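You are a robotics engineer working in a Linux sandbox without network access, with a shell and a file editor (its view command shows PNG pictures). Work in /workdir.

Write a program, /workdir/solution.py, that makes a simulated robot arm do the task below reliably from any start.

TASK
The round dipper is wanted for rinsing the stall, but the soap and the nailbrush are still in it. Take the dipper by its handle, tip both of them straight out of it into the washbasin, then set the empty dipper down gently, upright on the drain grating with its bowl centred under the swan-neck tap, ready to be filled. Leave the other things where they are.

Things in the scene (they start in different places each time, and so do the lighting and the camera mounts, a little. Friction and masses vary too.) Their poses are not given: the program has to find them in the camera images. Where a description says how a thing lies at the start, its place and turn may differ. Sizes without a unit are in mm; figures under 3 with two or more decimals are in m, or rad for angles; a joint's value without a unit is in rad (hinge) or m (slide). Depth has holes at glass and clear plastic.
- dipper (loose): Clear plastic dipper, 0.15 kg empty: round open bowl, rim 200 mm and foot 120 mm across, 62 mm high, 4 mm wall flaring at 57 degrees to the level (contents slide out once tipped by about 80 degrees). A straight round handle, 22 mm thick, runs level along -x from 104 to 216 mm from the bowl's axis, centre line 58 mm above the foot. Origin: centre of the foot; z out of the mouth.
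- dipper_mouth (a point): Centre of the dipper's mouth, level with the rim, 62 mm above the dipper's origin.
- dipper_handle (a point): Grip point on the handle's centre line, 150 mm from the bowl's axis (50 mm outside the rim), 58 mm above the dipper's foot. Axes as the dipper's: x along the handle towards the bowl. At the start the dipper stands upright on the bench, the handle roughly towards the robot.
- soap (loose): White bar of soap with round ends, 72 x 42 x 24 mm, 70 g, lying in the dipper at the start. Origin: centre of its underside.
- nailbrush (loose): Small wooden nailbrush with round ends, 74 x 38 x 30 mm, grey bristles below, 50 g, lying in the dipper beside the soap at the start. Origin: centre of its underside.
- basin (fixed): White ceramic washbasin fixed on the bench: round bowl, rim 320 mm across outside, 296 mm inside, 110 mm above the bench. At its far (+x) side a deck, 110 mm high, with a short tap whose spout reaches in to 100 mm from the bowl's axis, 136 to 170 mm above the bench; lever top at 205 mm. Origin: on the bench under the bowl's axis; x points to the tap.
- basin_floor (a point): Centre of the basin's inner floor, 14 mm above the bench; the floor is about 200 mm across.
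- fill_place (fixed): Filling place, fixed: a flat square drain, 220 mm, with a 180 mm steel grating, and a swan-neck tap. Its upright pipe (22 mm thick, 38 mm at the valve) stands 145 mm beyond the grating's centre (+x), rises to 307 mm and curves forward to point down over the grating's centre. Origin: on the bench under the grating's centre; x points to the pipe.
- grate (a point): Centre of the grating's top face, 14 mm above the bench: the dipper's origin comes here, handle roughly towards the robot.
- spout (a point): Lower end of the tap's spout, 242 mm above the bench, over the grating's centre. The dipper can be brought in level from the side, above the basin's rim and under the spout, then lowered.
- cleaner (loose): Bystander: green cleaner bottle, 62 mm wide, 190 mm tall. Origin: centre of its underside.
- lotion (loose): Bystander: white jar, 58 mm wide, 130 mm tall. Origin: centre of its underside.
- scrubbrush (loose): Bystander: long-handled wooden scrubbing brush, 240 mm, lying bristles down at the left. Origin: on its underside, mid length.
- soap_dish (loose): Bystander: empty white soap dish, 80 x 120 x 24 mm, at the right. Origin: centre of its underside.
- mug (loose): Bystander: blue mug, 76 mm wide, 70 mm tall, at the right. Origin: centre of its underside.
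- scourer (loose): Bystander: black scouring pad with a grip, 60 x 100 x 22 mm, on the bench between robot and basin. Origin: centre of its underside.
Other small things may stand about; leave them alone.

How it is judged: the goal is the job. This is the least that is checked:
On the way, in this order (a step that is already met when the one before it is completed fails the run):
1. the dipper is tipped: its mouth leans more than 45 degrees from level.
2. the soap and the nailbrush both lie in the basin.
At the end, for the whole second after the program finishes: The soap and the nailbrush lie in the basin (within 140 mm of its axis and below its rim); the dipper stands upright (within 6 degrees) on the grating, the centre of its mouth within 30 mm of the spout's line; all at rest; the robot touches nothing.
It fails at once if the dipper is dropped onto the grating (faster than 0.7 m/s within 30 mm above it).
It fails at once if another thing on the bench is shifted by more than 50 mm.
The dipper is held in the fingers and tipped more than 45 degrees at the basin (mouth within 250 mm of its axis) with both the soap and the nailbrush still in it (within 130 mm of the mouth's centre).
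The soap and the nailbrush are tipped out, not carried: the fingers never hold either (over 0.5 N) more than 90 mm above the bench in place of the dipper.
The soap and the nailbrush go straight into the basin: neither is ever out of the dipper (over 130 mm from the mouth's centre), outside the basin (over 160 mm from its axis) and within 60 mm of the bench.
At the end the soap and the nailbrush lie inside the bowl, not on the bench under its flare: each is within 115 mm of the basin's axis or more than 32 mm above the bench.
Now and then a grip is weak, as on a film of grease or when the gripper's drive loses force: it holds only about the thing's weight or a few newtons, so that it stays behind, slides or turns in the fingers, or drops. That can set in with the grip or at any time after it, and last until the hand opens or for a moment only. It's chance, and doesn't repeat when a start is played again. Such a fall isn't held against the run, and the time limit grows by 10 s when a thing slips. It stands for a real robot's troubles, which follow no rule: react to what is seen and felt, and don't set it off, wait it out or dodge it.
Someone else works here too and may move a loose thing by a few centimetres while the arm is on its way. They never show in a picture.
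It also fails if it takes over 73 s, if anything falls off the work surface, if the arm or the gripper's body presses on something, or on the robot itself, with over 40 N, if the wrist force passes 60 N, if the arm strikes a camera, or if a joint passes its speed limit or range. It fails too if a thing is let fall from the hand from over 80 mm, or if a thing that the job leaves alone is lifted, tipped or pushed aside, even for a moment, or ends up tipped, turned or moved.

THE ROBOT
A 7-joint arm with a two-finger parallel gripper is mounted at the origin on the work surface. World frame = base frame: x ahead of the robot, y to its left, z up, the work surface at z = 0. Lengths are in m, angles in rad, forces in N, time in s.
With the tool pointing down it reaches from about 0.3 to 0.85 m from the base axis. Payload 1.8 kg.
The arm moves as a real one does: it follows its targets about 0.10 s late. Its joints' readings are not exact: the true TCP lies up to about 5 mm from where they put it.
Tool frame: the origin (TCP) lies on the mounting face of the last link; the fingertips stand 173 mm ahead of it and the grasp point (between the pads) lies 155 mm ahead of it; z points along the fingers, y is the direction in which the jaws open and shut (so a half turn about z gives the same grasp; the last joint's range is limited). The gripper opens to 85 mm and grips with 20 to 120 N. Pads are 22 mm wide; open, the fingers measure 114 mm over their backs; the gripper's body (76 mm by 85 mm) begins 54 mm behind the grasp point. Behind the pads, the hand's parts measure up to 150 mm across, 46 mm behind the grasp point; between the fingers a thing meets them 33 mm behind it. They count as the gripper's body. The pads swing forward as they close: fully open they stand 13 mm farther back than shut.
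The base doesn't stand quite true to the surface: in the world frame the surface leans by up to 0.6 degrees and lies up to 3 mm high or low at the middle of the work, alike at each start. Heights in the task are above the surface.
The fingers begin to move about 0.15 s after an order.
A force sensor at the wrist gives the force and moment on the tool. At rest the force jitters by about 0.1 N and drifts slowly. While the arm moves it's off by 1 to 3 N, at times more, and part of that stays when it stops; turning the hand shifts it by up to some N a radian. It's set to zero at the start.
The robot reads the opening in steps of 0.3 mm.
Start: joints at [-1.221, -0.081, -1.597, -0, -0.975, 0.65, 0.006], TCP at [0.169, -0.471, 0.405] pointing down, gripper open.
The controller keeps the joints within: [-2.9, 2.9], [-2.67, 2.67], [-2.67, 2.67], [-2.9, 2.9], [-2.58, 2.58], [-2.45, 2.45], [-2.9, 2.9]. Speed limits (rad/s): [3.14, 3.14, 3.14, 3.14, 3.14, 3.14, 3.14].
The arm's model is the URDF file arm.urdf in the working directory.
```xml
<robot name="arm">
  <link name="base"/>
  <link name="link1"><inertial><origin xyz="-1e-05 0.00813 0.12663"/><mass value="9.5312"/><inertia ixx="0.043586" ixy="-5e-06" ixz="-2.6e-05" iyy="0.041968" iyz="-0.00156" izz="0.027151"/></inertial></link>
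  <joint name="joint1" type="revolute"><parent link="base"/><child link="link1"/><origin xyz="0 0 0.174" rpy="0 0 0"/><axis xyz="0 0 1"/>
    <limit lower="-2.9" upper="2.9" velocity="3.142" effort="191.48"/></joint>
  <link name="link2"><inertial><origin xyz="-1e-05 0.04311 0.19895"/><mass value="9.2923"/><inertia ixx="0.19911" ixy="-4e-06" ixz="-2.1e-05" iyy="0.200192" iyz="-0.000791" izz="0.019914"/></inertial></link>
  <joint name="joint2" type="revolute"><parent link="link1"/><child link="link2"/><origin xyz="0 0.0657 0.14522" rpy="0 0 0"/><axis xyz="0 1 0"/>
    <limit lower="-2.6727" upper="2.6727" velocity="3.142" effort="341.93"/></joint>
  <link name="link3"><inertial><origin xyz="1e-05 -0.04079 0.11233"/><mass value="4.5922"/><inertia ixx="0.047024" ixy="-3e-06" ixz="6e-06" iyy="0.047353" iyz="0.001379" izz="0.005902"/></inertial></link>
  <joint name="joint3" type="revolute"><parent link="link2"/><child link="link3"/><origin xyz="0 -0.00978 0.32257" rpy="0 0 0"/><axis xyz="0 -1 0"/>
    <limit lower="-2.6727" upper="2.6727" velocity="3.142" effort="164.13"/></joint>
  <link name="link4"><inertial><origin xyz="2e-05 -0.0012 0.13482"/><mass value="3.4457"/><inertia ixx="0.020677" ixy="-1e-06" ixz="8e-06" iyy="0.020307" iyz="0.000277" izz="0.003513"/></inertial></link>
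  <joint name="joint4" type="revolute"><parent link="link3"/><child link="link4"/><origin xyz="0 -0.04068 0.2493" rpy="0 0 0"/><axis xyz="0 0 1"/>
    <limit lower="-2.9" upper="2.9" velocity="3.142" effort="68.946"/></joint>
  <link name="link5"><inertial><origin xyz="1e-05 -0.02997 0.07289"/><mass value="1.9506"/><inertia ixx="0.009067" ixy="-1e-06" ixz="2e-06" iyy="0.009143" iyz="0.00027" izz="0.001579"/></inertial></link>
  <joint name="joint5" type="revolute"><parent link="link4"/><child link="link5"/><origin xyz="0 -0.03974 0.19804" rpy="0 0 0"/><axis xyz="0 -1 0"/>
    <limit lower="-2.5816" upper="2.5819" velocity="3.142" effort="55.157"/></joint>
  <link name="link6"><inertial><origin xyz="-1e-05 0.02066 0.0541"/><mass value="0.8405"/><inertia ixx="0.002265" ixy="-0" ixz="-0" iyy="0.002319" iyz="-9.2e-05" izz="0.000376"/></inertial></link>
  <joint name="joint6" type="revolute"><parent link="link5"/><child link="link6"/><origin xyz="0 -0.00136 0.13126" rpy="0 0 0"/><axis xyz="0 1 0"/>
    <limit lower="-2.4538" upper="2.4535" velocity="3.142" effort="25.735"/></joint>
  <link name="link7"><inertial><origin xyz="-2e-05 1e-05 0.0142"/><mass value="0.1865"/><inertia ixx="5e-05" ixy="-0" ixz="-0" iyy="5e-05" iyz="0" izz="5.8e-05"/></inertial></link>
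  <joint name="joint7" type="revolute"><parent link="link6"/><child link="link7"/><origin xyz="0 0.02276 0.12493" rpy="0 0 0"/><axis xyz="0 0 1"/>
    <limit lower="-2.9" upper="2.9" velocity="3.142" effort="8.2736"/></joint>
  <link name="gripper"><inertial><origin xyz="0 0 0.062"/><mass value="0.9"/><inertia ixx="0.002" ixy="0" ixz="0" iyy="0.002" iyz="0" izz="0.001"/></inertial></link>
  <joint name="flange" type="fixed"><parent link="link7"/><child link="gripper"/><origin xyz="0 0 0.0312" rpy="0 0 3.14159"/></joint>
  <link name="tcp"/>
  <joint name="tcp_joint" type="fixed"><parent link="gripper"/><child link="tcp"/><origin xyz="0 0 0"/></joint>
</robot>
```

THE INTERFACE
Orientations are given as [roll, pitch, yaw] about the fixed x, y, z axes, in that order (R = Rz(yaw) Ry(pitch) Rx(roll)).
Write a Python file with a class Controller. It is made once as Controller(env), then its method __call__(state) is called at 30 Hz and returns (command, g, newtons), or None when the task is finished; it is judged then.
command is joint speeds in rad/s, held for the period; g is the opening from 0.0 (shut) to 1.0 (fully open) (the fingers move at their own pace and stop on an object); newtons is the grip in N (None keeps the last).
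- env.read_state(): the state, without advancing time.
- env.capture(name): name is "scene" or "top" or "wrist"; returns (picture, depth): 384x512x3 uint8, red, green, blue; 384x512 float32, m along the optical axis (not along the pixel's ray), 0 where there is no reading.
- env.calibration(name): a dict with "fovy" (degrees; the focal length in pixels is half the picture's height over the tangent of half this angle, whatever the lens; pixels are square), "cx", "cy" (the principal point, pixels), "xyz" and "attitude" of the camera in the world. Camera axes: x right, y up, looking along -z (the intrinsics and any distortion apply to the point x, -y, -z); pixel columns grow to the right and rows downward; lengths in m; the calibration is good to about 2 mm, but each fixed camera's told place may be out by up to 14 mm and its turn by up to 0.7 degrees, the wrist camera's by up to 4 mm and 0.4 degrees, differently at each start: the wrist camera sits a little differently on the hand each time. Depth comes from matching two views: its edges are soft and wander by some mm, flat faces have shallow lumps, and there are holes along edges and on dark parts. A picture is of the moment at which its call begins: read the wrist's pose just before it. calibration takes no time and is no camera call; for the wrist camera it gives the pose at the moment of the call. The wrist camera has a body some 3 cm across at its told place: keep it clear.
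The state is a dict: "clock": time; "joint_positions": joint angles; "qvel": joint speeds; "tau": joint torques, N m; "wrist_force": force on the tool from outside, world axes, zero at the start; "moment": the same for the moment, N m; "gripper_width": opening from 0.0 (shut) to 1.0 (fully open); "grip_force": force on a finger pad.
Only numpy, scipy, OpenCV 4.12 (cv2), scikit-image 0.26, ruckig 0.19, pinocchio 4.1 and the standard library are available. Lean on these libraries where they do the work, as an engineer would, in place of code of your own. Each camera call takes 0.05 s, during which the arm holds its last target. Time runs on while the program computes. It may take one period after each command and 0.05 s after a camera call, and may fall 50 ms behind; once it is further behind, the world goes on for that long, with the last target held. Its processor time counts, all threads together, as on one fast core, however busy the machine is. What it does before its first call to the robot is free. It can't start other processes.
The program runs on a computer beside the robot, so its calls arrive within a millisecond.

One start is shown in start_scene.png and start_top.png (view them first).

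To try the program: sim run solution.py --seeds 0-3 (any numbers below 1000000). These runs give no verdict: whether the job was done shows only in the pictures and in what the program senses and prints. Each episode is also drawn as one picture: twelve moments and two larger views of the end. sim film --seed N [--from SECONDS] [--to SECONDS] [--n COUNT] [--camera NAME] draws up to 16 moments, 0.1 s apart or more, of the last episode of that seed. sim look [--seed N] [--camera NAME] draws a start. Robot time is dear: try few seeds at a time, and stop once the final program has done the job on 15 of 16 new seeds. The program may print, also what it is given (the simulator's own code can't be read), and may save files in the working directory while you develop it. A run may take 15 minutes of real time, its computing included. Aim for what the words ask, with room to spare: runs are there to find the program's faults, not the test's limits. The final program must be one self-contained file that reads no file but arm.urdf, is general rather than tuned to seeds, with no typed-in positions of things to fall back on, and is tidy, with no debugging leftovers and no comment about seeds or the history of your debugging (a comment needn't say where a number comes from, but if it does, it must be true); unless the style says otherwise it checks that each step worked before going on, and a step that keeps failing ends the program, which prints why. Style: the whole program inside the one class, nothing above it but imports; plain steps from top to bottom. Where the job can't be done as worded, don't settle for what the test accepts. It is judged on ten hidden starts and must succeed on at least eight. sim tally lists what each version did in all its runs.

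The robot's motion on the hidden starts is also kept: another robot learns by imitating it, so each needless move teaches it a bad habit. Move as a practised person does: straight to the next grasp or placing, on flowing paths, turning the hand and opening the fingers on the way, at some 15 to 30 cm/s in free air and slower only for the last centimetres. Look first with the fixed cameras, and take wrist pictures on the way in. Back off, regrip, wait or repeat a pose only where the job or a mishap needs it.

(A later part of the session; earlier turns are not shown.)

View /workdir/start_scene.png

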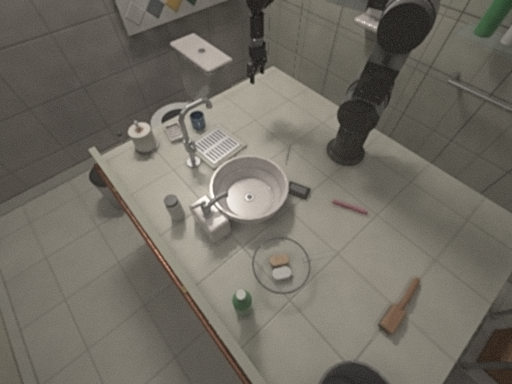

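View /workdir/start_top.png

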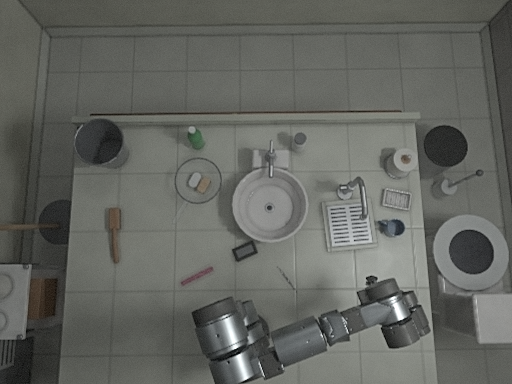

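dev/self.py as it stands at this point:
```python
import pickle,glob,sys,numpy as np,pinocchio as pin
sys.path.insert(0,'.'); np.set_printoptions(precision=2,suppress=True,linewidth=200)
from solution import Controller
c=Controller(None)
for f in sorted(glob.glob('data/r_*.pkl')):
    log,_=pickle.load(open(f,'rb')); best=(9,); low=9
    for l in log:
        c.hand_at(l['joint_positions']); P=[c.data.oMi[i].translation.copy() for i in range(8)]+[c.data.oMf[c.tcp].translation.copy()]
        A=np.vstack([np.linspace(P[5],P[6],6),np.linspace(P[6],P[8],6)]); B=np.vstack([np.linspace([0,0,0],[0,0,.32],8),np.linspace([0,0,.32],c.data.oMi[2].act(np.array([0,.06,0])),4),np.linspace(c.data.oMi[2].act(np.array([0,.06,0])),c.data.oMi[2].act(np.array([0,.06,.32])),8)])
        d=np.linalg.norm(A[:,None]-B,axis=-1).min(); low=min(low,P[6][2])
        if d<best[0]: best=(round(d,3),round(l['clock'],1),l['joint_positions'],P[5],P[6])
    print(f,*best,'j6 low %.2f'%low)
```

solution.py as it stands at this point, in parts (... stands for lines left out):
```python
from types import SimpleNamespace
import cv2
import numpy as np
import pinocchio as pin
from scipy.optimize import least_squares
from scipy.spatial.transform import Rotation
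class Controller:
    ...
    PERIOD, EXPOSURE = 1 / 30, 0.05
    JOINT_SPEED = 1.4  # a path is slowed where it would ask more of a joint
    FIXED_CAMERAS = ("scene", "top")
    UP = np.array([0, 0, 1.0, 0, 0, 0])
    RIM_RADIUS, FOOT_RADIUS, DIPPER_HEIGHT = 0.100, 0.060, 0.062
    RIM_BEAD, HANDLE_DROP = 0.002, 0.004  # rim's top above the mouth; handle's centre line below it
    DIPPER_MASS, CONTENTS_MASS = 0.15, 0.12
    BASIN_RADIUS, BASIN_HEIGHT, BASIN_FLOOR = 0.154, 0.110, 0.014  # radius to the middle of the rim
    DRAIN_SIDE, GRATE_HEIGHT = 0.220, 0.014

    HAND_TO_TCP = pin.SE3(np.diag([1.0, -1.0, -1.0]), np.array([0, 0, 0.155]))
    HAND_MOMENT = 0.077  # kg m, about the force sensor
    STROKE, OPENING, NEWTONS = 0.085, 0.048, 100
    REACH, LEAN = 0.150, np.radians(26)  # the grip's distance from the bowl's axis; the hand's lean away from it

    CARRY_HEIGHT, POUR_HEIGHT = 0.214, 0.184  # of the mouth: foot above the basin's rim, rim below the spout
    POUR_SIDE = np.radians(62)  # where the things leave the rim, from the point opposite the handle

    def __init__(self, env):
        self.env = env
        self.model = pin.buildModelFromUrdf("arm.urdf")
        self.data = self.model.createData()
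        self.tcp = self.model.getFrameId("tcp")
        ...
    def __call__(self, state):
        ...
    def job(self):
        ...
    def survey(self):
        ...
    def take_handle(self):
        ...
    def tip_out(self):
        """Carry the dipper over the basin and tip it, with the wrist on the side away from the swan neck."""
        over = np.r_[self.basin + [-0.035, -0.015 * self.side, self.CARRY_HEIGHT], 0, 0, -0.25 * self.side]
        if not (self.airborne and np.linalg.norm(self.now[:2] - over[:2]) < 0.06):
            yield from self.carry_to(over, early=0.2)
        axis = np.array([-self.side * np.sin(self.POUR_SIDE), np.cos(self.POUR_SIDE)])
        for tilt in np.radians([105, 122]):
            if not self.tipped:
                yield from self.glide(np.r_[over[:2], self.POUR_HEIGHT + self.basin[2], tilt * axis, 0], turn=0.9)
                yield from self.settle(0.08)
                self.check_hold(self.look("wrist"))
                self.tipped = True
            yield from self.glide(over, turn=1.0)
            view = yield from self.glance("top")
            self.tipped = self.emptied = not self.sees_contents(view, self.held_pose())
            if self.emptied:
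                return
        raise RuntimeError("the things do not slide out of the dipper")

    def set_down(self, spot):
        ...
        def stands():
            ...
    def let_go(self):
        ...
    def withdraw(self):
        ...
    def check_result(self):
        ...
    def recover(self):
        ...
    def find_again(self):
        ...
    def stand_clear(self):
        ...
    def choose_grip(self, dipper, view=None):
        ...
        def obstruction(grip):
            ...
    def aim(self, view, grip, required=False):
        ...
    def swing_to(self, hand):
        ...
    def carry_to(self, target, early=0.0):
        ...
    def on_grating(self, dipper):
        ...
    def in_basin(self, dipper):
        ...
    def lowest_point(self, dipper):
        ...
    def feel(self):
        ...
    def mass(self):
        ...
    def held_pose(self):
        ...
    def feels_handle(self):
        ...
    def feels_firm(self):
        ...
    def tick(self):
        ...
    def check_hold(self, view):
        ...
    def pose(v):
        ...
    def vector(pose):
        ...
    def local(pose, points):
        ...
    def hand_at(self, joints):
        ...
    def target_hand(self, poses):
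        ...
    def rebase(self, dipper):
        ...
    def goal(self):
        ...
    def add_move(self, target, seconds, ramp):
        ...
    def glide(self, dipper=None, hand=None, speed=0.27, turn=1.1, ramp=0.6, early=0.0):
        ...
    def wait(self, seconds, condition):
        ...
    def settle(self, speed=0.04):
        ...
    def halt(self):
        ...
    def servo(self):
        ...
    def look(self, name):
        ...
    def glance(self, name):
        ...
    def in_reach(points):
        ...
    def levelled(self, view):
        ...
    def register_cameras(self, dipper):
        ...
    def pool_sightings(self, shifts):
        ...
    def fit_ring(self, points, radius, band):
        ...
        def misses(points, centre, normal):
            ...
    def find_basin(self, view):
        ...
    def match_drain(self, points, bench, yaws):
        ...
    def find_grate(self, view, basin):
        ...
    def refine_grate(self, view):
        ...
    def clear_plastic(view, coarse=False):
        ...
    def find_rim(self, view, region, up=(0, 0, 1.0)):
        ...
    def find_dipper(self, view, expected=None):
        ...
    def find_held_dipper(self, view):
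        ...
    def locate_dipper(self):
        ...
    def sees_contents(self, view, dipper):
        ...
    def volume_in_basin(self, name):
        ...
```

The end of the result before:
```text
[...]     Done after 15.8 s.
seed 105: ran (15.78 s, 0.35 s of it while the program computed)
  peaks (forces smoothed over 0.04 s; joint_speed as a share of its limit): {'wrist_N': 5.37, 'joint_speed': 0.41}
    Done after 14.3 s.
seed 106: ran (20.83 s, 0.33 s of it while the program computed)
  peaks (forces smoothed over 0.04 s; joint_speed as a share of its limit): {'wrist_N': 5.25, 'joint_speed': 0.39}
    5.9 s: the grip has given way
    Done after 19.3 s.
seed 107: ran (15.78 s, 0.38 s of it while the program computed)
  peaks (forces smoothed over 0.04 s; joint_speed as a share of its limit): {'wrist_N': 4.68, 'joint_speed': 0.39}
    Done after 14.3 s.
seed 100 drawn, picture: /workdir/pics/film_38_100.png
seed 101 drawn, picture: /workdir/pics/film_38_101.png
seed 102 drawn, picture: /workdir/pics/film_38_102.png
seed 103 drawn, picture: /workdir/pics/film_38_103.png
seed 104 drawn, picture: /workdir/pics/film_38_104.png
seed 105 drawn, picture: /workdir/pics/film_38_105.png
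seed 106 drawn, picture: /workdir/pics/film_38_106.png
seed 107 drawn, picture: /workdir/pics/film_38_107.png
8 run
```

```bash
cd /workdir; sim run solution.py --seeds 108-115 | grep -v "printed\|drawn"; python3 - <<'E'
import cv2,glob,numpy as np
ims=[]
for s in range(100,116):
    im=cv2.imread(sorted(glob.glob('pics/film_*_%d.png'%s))[-1])
    a=cv2.resize(im[675:,:600],(300,225)); b=cv2.resize(im[790:1000,680:1110],(645,315)); a=cv2.resize(im[675:,100:450],(245,315))
    c=np.hstack([a,b]); cv2.putText(c,str(s),(5,300),0,1,(0,0,255),2); ims.append(c)
for k in (0,1): cv2.imwrite('dev/m%d.png'%k,np.vstack([np.hstack(ims[8*k+i:8*k+i+2]) for i in range(0,8,2)]))
E
```

View /workdir/dev/m0.png

View /workdir/dev/m1.png

```text
seed 108: ran (15.56 s, 0.36 s of it while the program computed)
  peaks (forces smoothed over 0.04 s; joint_speed as a share of its limit): {'wrist_N': 5.37, 'joint_speed': 0.37}
    Done after 14.1 s.
seed 109: ran (17.87 s, 0.37 s of it while the program computed)
  peaks (forces smoothed over 0.04 s; joint_speed as a share of its limit): {'wrist_N': 5.36, 'joint_speed': 0.43}
    Done after 16.4 s.
seed 110: ran (18.2 s, 0.33 s of it while the program computed)
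  peaks (forces smoothed over 0.04 s; joint_speed as a share of its limit): {'wrist_N': 5.08, 'joint_speed': 0.34}
    Done after 16.7 s.
seed 111: ran (17.74 s, 0.38 s of it while the program computed)
  peaks (forces smoothed over 0.04 s; joint_speed as a share of its limit): {'wrist_N': 5.69, 'joint_speed': 0.46}
    Done after 16.2 s.
seed 112: ran (18.04 s, 0.34 s of it while the program computed)
  peaks (forces smoothed over 0.04 s; joint_speed as a share of its limit): {'wrist_N': 5.91, 'joint_speed': 0.46}
    Done after 16.5 s.
seed 113: ran (15.81 s, 0.34 s of it while the program computed)
  peaks (forces smoothed over 0.04 s; joint_speed as a share of its limit): {'wrist_N': 5.02, 'joint_speed': 0.4}
    Done after 14.3 s.
seed 114: ran (17.82 s, 0.36 s of it while the program computed)
  peaks (forces smoothed over 0.04 s; joint_speed as a share of its limit): {'wrist_N': 5.01, 'joint_speed': 0.46}
    Done after 16.3 s.
seed 115: ran (15.57 s, 0.33 s of it while the program computed)
  peaks (forces smoothed over 0.04 s; joint_speed as a share of its limit): {'wrist_N': 5.72, 'joint_speed': 0.33}
    Done after 14.1 s.
8 run
```

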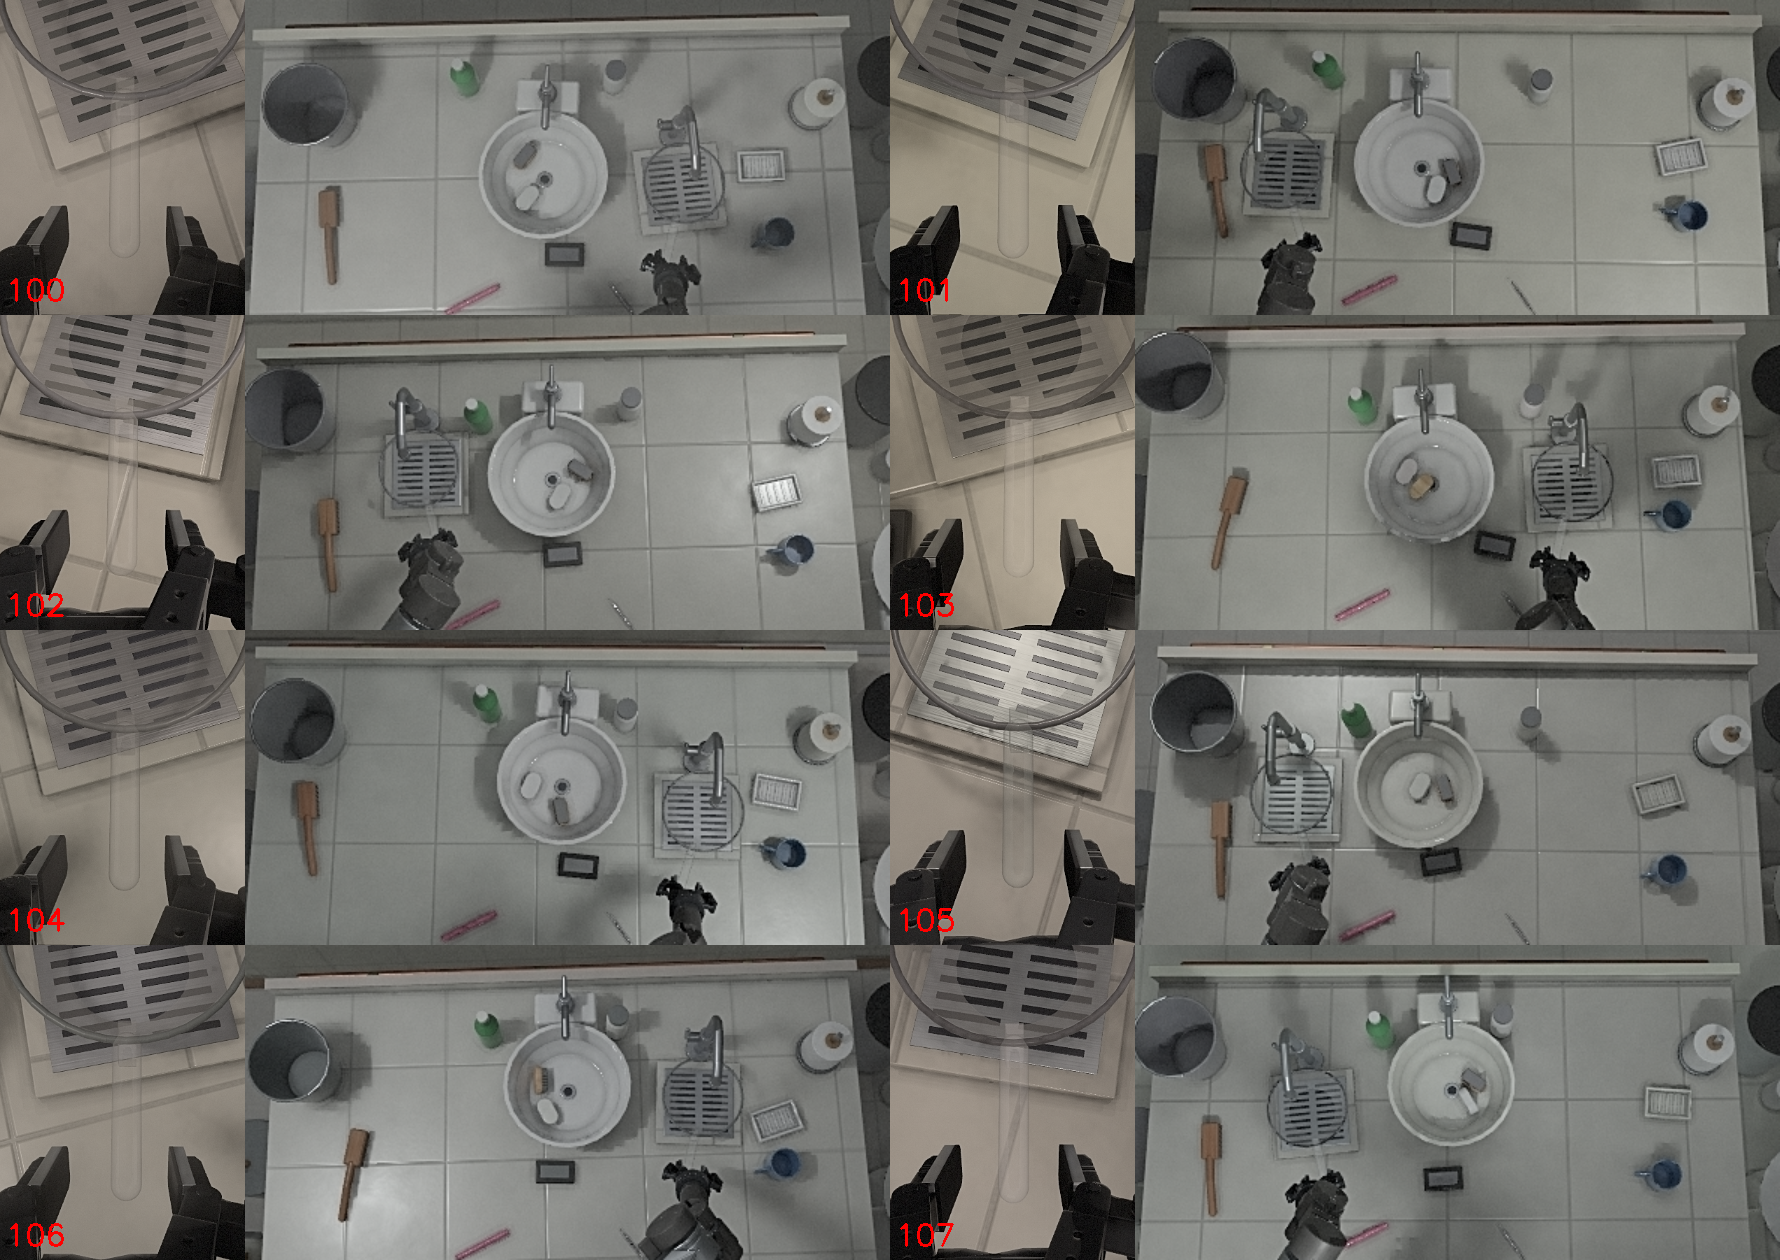

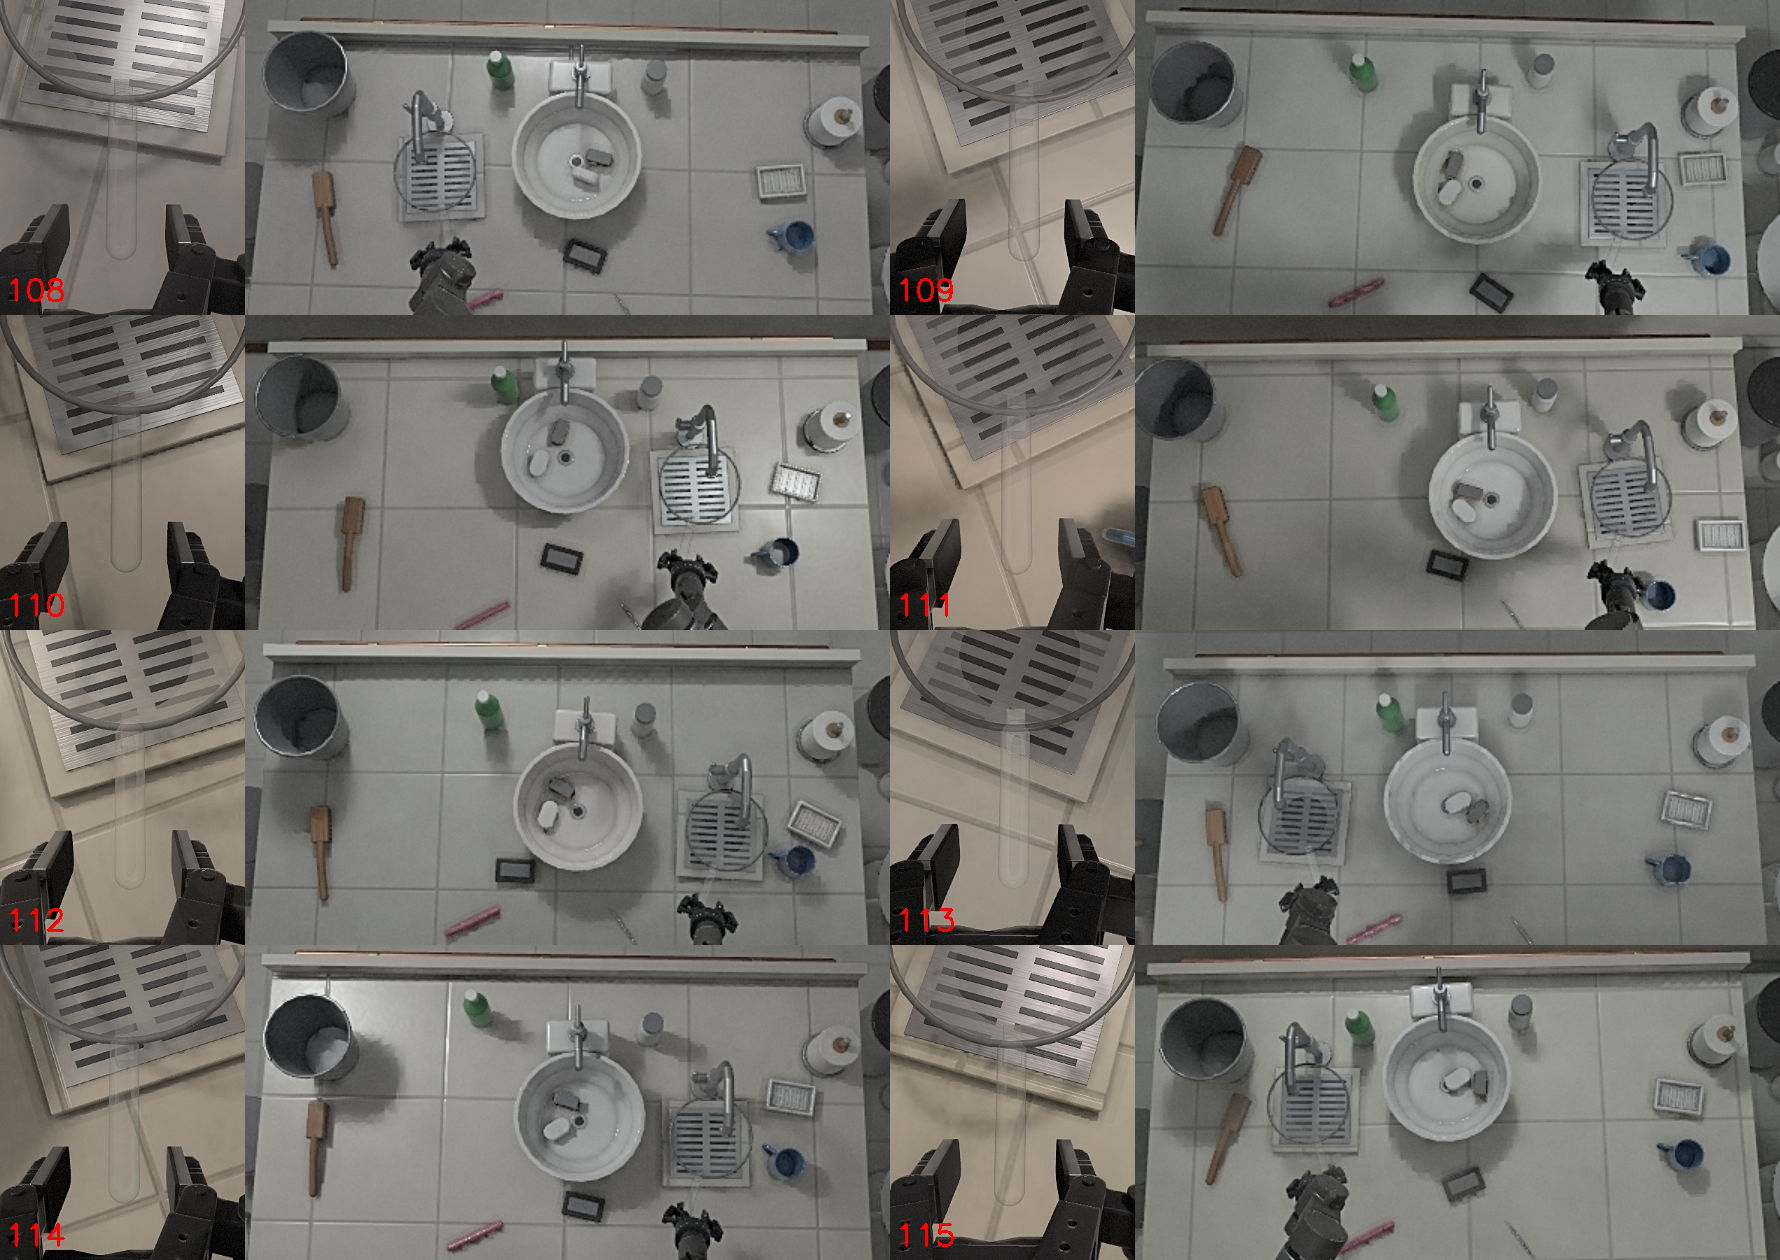

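```bash
cd /workdir; sim film --seed 111 --from 13.6 --to 16.2 --n 6 --camera wrist; sim film --seed 102 --from 10.6 --to 13.2 --n 6 --camera top; sim film --seed 106 --from 5.6 --to 9.2 --n 9 --camera wrist; sim tally | tail -20; python3 - <<'E'
import cv2,glob,os,numpy as np
ims=[cv2.imread(max(glob.glob('pics/part_*_%d.png'%s),key=os.path.getmtime)) for s in (111,102,106)]
w=max(i.shape[1] for i in ims); cv2.imwrite('dev/a.png',np.vstack([cv2.copyMakeBorder(i,0,6,0,w-i.shape[1],0) for i in ims]))
E
```

View /workdir/dev/a.png

```text
picture: /workdir/pics/part_1_111.png
picture: /workdir/pics/part_2_102.png
picture: /workdir/pics/part_3_106.png
version 1, dev/grab.py: 8 runs, on seeds 0-7; peak wrist force 0 N, highest fall 0 mm, largest shift of a thing to be left alone 0 mm
version 2, dev/log.py: 2 runs, on seeds 1,6; peak wrist force 8 N, highest fall 82 mm, largest shift of a thing to be left alone 0 mm
version 3, dev/log.py: 12 runs, on seeds 2-5,7-14; peak wrist force 8 N, highest fall 102 mm, largest shift of a thing to be left alone 0 mm
version 4, dev/f_lift.py: 1 runs, on seeds 20; peak wrist force 6 N, highest fall 65 mm, largest shift of a thing to be left alone 0 mm
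version 5, dev/f_carry.py: 1 runs, on seeds 21; peak wrist force 6 N, highest fall 97 mm, largest shift of a thing to be left alone 0 mm
version 6, dev/f_basin.py: 1 runs, on seeds 22; peak wrist force 5 N, highest fall 88 mm, largest shift of a thing to be left alone 0 mm
version 7, dev/f_tilt.py: 1 runs, on seeds 23; peak wrist force 6 N, highest fall 37 mm, largest shift of a thing to be left alone 0 mm
version 8, dev/f_out.py: 2 runs, on seeds 24; peak wrist force 11 N, highest fall 85 mm, largest shift of a thing to be left alone 0 mm
version 9, dev/f_moved.py: 1 runs, on seeds 25; peak wrist force 6 N, highest fall 40 mm, largest shift of a thing to be left alone 0 mm
version 10, dev/f_weak.py: 1 runs, on seeds 26; peak wrist force 6 N, highest fall 52 mm, largest shift of a thing to be left alone 0 mm
version 11, solution.py as it stands: 16 runs, on seeds 100-115; peak wrist force 6 N, highest fall 90 mm, largest shift of a thing to be left alone 0 mm
```

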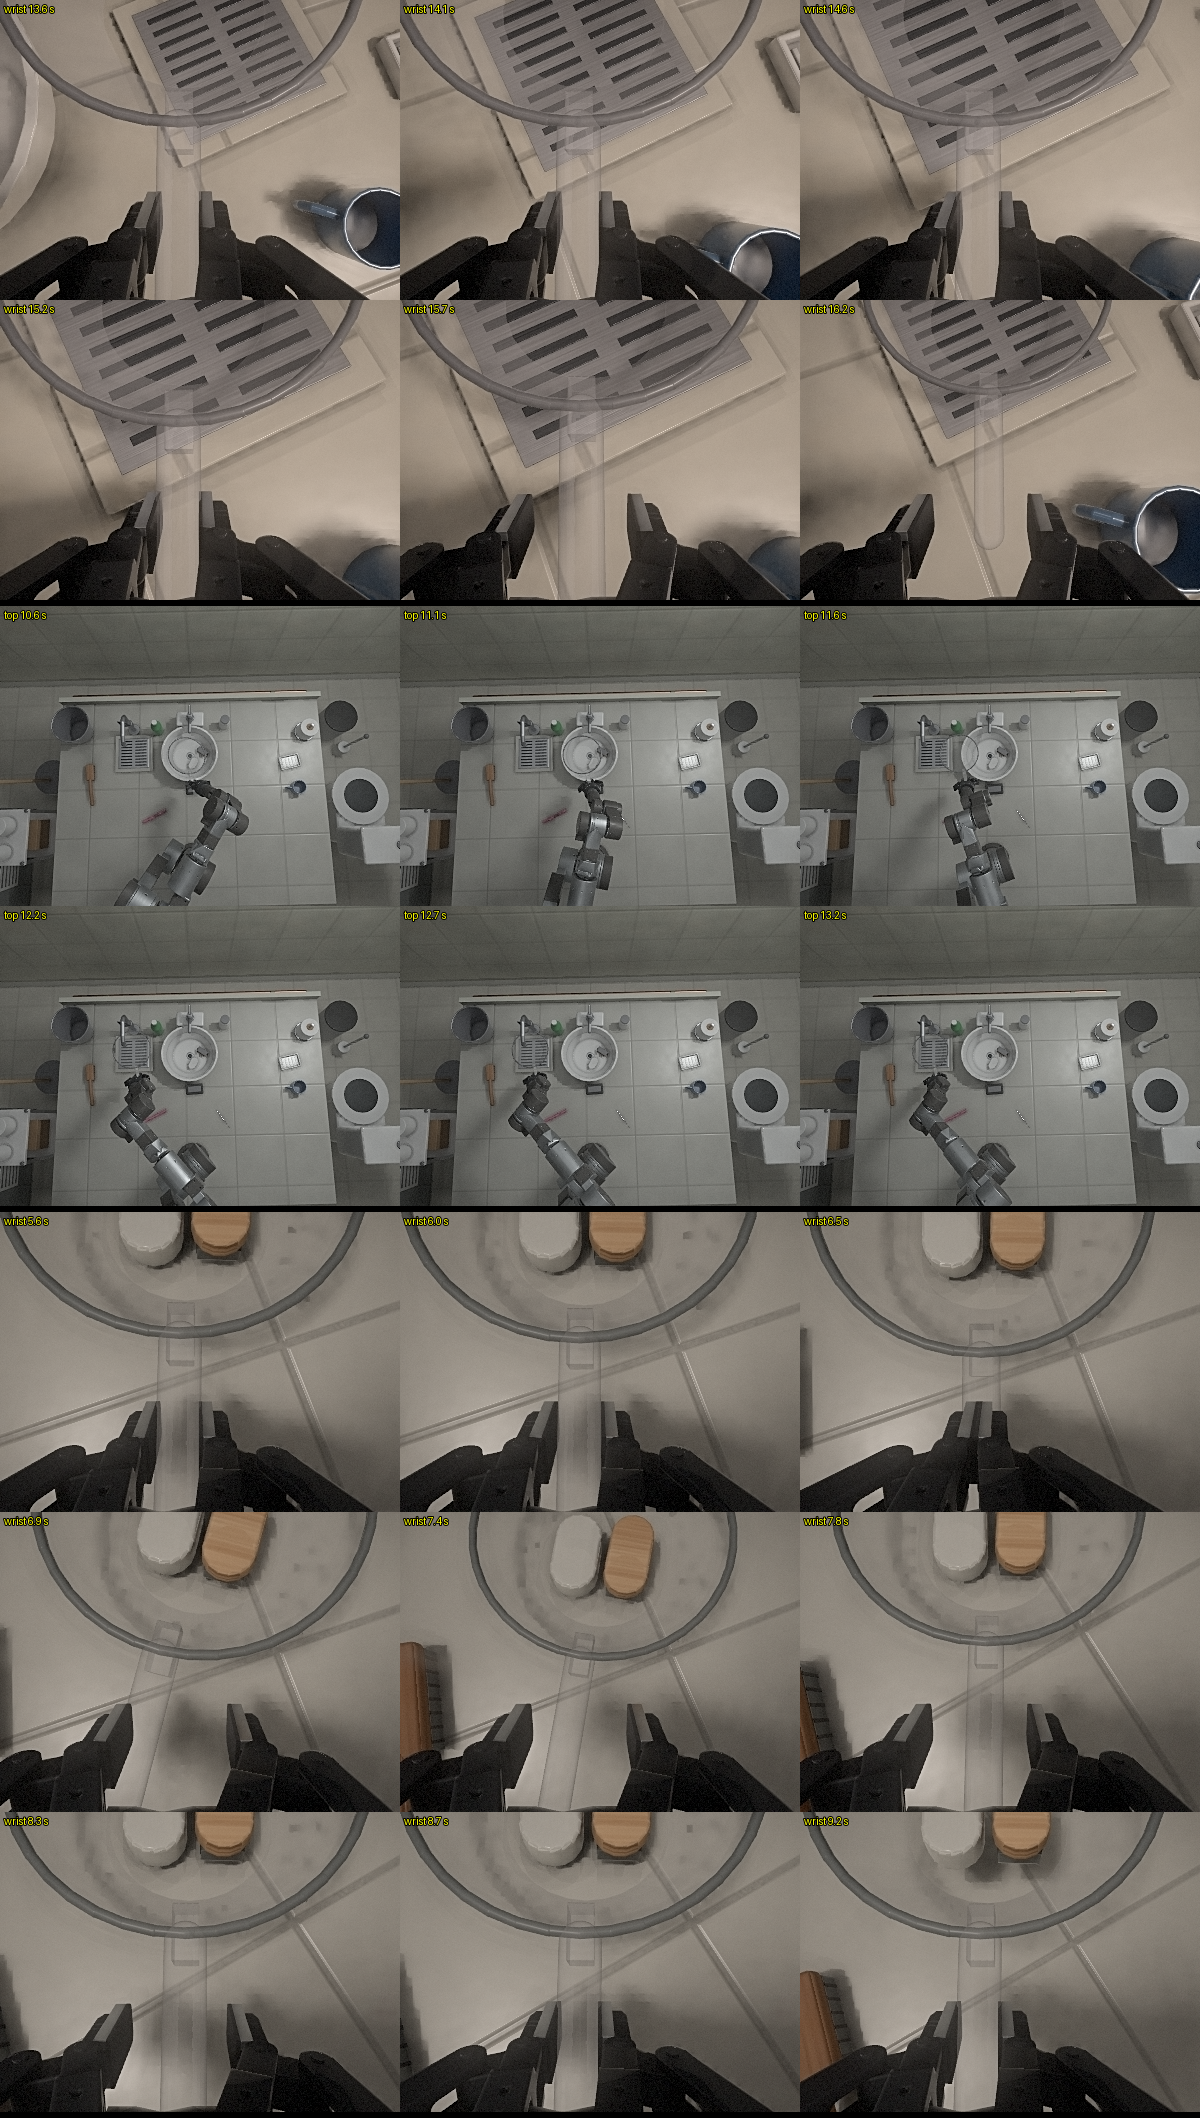

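```bash
cd /workdir; python3 - <<'E'
s=open('solution.py').read()
def rep(a,b):
    global s
    assert s.count(a)==1,a
    s=s.replace(a,b)
rep("""                yield from self.glide(np.r_[over[:2], self.POUR_HEIGHT + self.basin[2], tilt * axis, 0], turn=0.9)
                yield from self.settle(0.08)
                self.check_hold(self.look("wrist"))
""","""                pouring = np.r_[over[:2], self.POUR_HEIGHT + self.basin[2], tilt * axis, 0]
                yield from self.glide(pouring, turn=0.85)
                yield from self.wait(1.0, lambda: not self.moves)
                self.check_hold(self.look("wrist"))
                yield from self.glide(pouring + 0.045 * self.UP, speed=0.15, ramp=0.4)  # the lip clears what came out
""")
rep("""    CARRY_HEIGHT, POUR_HEIGHT = 0.214, 0.184  # of the mouth: foot above the basin's rim, rim below the spout
""","""    CARRY_HEIGHT = 0.214  # of the mouth: foot above the basin's rim, rim below the spout
    POUR_HEIGHT = 0.146  # of the mouth: lip close to the basin's floor, so that the things hardly fall
""")
open('solution.py','w').write(s)
E
awk 'length>120{print FILENAME": "FNR}' solution.py; sim run solution.py --seeds 200-203 | grep -v "printed\|drawn"; sim tally | tail -1; sim film --seed 200 --from 6.5 --to 11.5 --n 16 --camera scene
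```

```text
seed 200: ran (18.28 s, 0.35 s of it while the program computed)
  peaks (forces smoothed over 0.04 s; joint_speed as a share of its limit): {'wrist_N': 4.37, 'joint_speed': 0.37}
    Done after 16.8 s.
seed 201: ran (18.4 s, 0.33 s of it while the program computed)
  peaks (forces smoothed over 0.04 s; joint_speed as a share of its limit): {'wrist_N': 4.59, 'joint_speed': 0.34}
    Done after 16.9 s.
seed 202: ran (16.31 s, 0.34 s of it while the program computed)
  peaks (forces smoothed over 0.04 s; joint_speed as a share of its limit): {'wrist_N': 4.56, 'joint_speed': 0.45}
    Done after 14.8 s.
seed 203: ran (19.55 s, 0.35 s of it while the program computed)
  peaks (forces smoothed over 0.04 s; joint_speed as a share of its limit): {'wrist_N': 6.11, 'joint_speed': 0.48}
    6.7 s: the dipper has slipped in the fingers
    Done after 18.1 s.
4 run
version 12, solution.py as it stands: 4 runs, on seeds 200-203; peak wrist force 6 N, highest fall 39 mm, largest shift of a thing to be left alone 0 mm
picture: /workdir/pics/part_4_200.png
```

View /workdir/pics/part_4_200.png

```bash
cd /workdir; sim run solution.py --seeds 204-209 | grep -v "printed\|drawn"; sim tally | tail -1
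```

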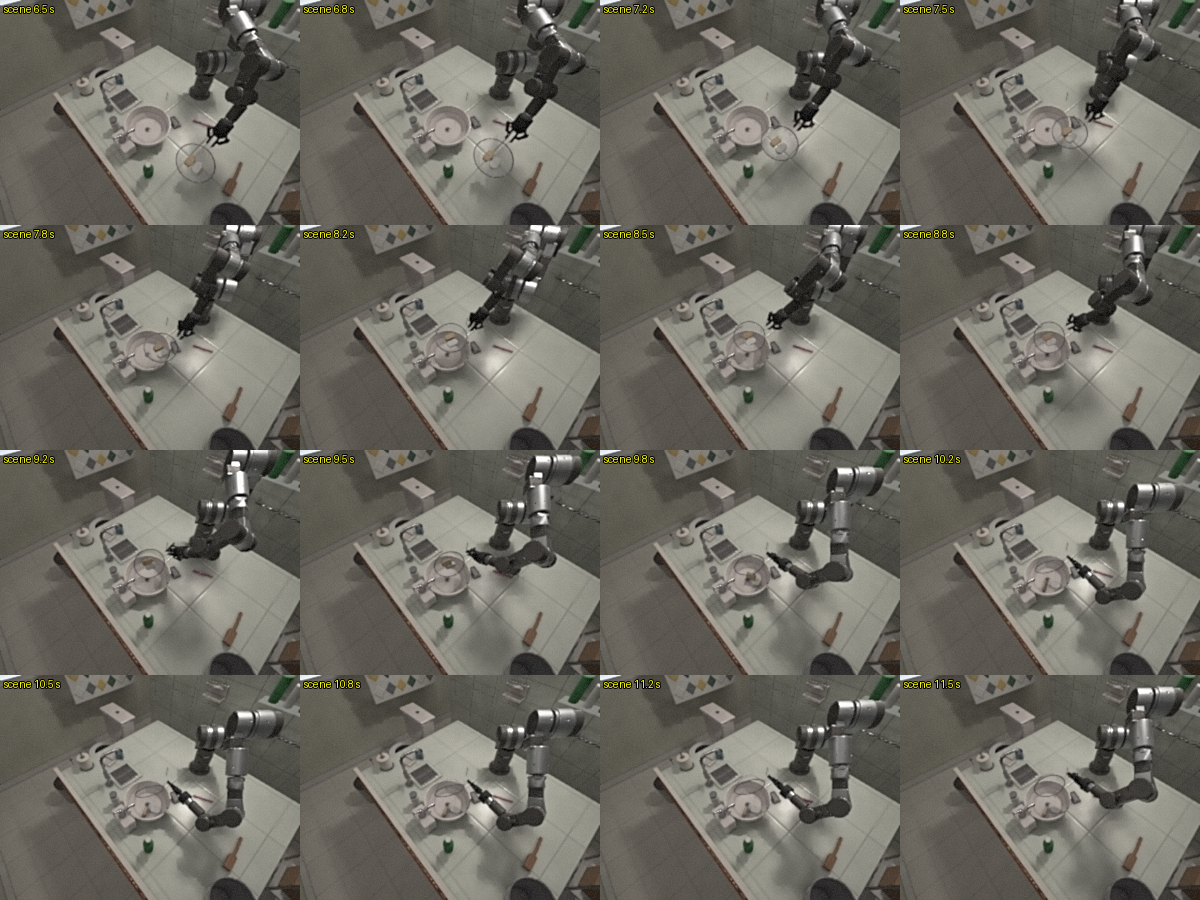

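```text
seed 204: ran (19.23 s, 0.33 s of it while the program computed)
  peaks (forces smoothed over 0.04 s; joint_speed as a share of its limit): {'wrist_N': 5.78, 'joint_speed': 0.49}
    6.1 s: the dipper has slipped in the fingers
    Done after 17.7 s.
seed 205: ran (18.74 s, 0.33 s of it while the program computed)
  peaks (forces smoothed over 0.04 s; joint_speed as a share of its limit): {'wrist_N': 4.59, 'joint_speed': 0.32}
    5.5 s: the grip has given way
    Done after 17.2 s.
seed 206: ran (16.87 s, 0.34 s of it while the program computed)
  peaks (forces smoothed over 0.04 s; joint_speed as a share of its limit): {'wrist_N': 5.5, 'joint_speed': 0.35}
    Done after 15.4 s.
seed 207: ran (16.4 s, 0.37 s of it while the program computed)
  peaks (forces smoothed over 0.04 s; joint_speed as a share of its limit): {'wrist_N': 5.93, 'joint_speed': 0.37}
    Done after 14.9 s.
seed 208: ran (16.16 s, 0.33 s of it while the program computed)
  peaks (forces smoothed over 0.04 s; joint_speed as a share of its limit): {'wrist_N': 5.52, 'joint_speed': 0.4}
    Done after 14.7 s.
seed 209: ran (15.96 s, 0.33 s of it while the program computed)
  peaks (forces smoothed over 0.04 s; joint_speed as a share of its limit): {'wrist_N': 4.15, 'joint_speed': 0.49}
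    Done after 14.5 s.
6 run
version 12, solution.py as it stands: 10 runs, on seeds 200-209; peak wrist force 6 N, highest fall 51 mm, largest shift of a thing to be left alone 0 mm
```

```bash
cd /workdir; sim run solution.py --seeds 210-215 | grep -v "printed\|drawn"; sim tally | tail -1; python3 - <<'E'
import cv2,glob,numpy as np
ims=[]
for s in range(200,216):
    im=cv2.imread(sorted(glob.glob('pics/film_*_%d.png'%s))[-1])
    b=cv2.resize(im[790:1000,680:1110],(430,210)); a=cv2.resize(im[675:1000,100:500],(210,210))
    c=np.hstack([a,b]); cv2.putText(c,str(s),(5,200),0,.8,(0,0,255),2); ims.append(c)
ims+=[ims[0]*0]*2
cv2.imwrite('dev/m0.png',np.vstack([np.hstack(ims[i:i+3]) for i in range(0,18,3)]))
E
grep -n -i "seed\|debug\|pickle\|open(" solution.py; wc -l solution.py
```

View /workdir/dev/m0.png

```text
seed 210: ran (15.94 s, 0.34 s of it while the program computed)
  peaks (forces smoothed over 0.04 s; joint_speed as a share of its limit): {'wrist_N': 4.98, 'joint_speed': 0.38}
    Done after 14.4 s.
seed 211: ran (17.6 s, 0.33 s of it while the program computed)
  peaks (forces smoothed over 0.04 s; joint_speed as a share of its limit): {'wrist_N': 4.76, 'joint_speed': 0.37}
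    Done after 16.1 s.
seed 212: ran (16.31 s, 0.34 s of it while the program computed)
  peaks (forces smoothed over 0.04 s; joint_speed as a share of its limit): {'wrist_N': 5.21, 'joint_speed': 0.4}
    Done after 14.8 s.
seed 213: ran (18.2 s, 0.33 s of it while the program computed)
  peaks (forces smoothed over 0.04 s; joint_speed as a share of its limit): {'wrist_N': 5.14, 'joint_speed': 0.32}
    Done after 16.7 s.
seed 214: ran (16.18 s, 0.35 s of it while the program computed)
  peaks (forces smoothed over 0.04 s; joint_speed as a share of its limit): {'wrist_N': 6.97, 'joint_speed': 0.51}
    Done after 14.7 s.
seed 215: ran (18.05 s, 0.35 s of it while the program computed)
  peaks (forces smoothed over 0.04 s; joint_speed as a share of its limit): {'wrist_N': 5.28, 'joint_speed': 0.42}
    Done after 16.6 s.
6 run
version 12, solution.py as it stands: 16 runs, on seeds 200-215; peak wrist force 7 N, highest fall 51 mm, largest shift of a thing to be left alone 0 mm
731 solution.py
```

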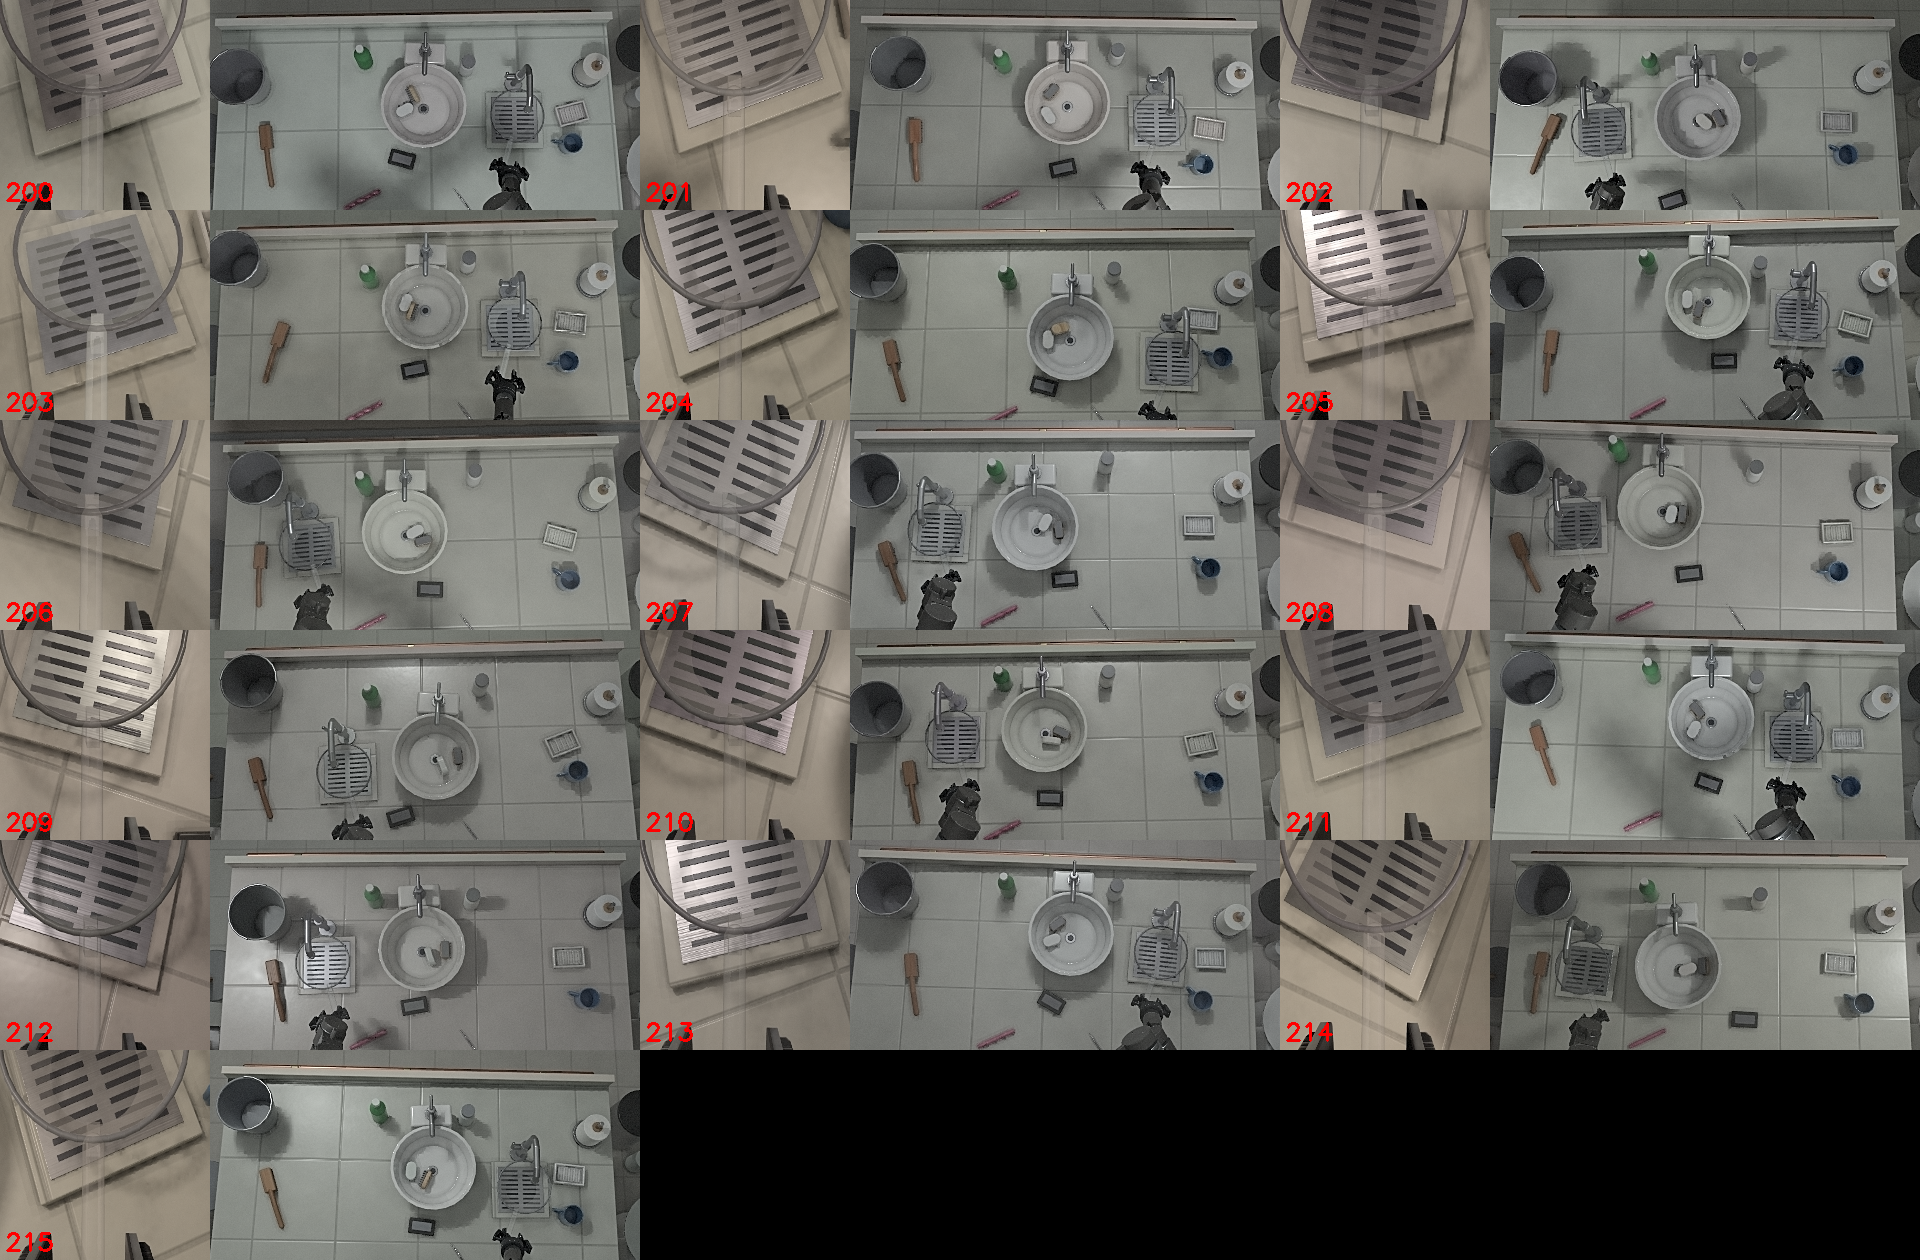

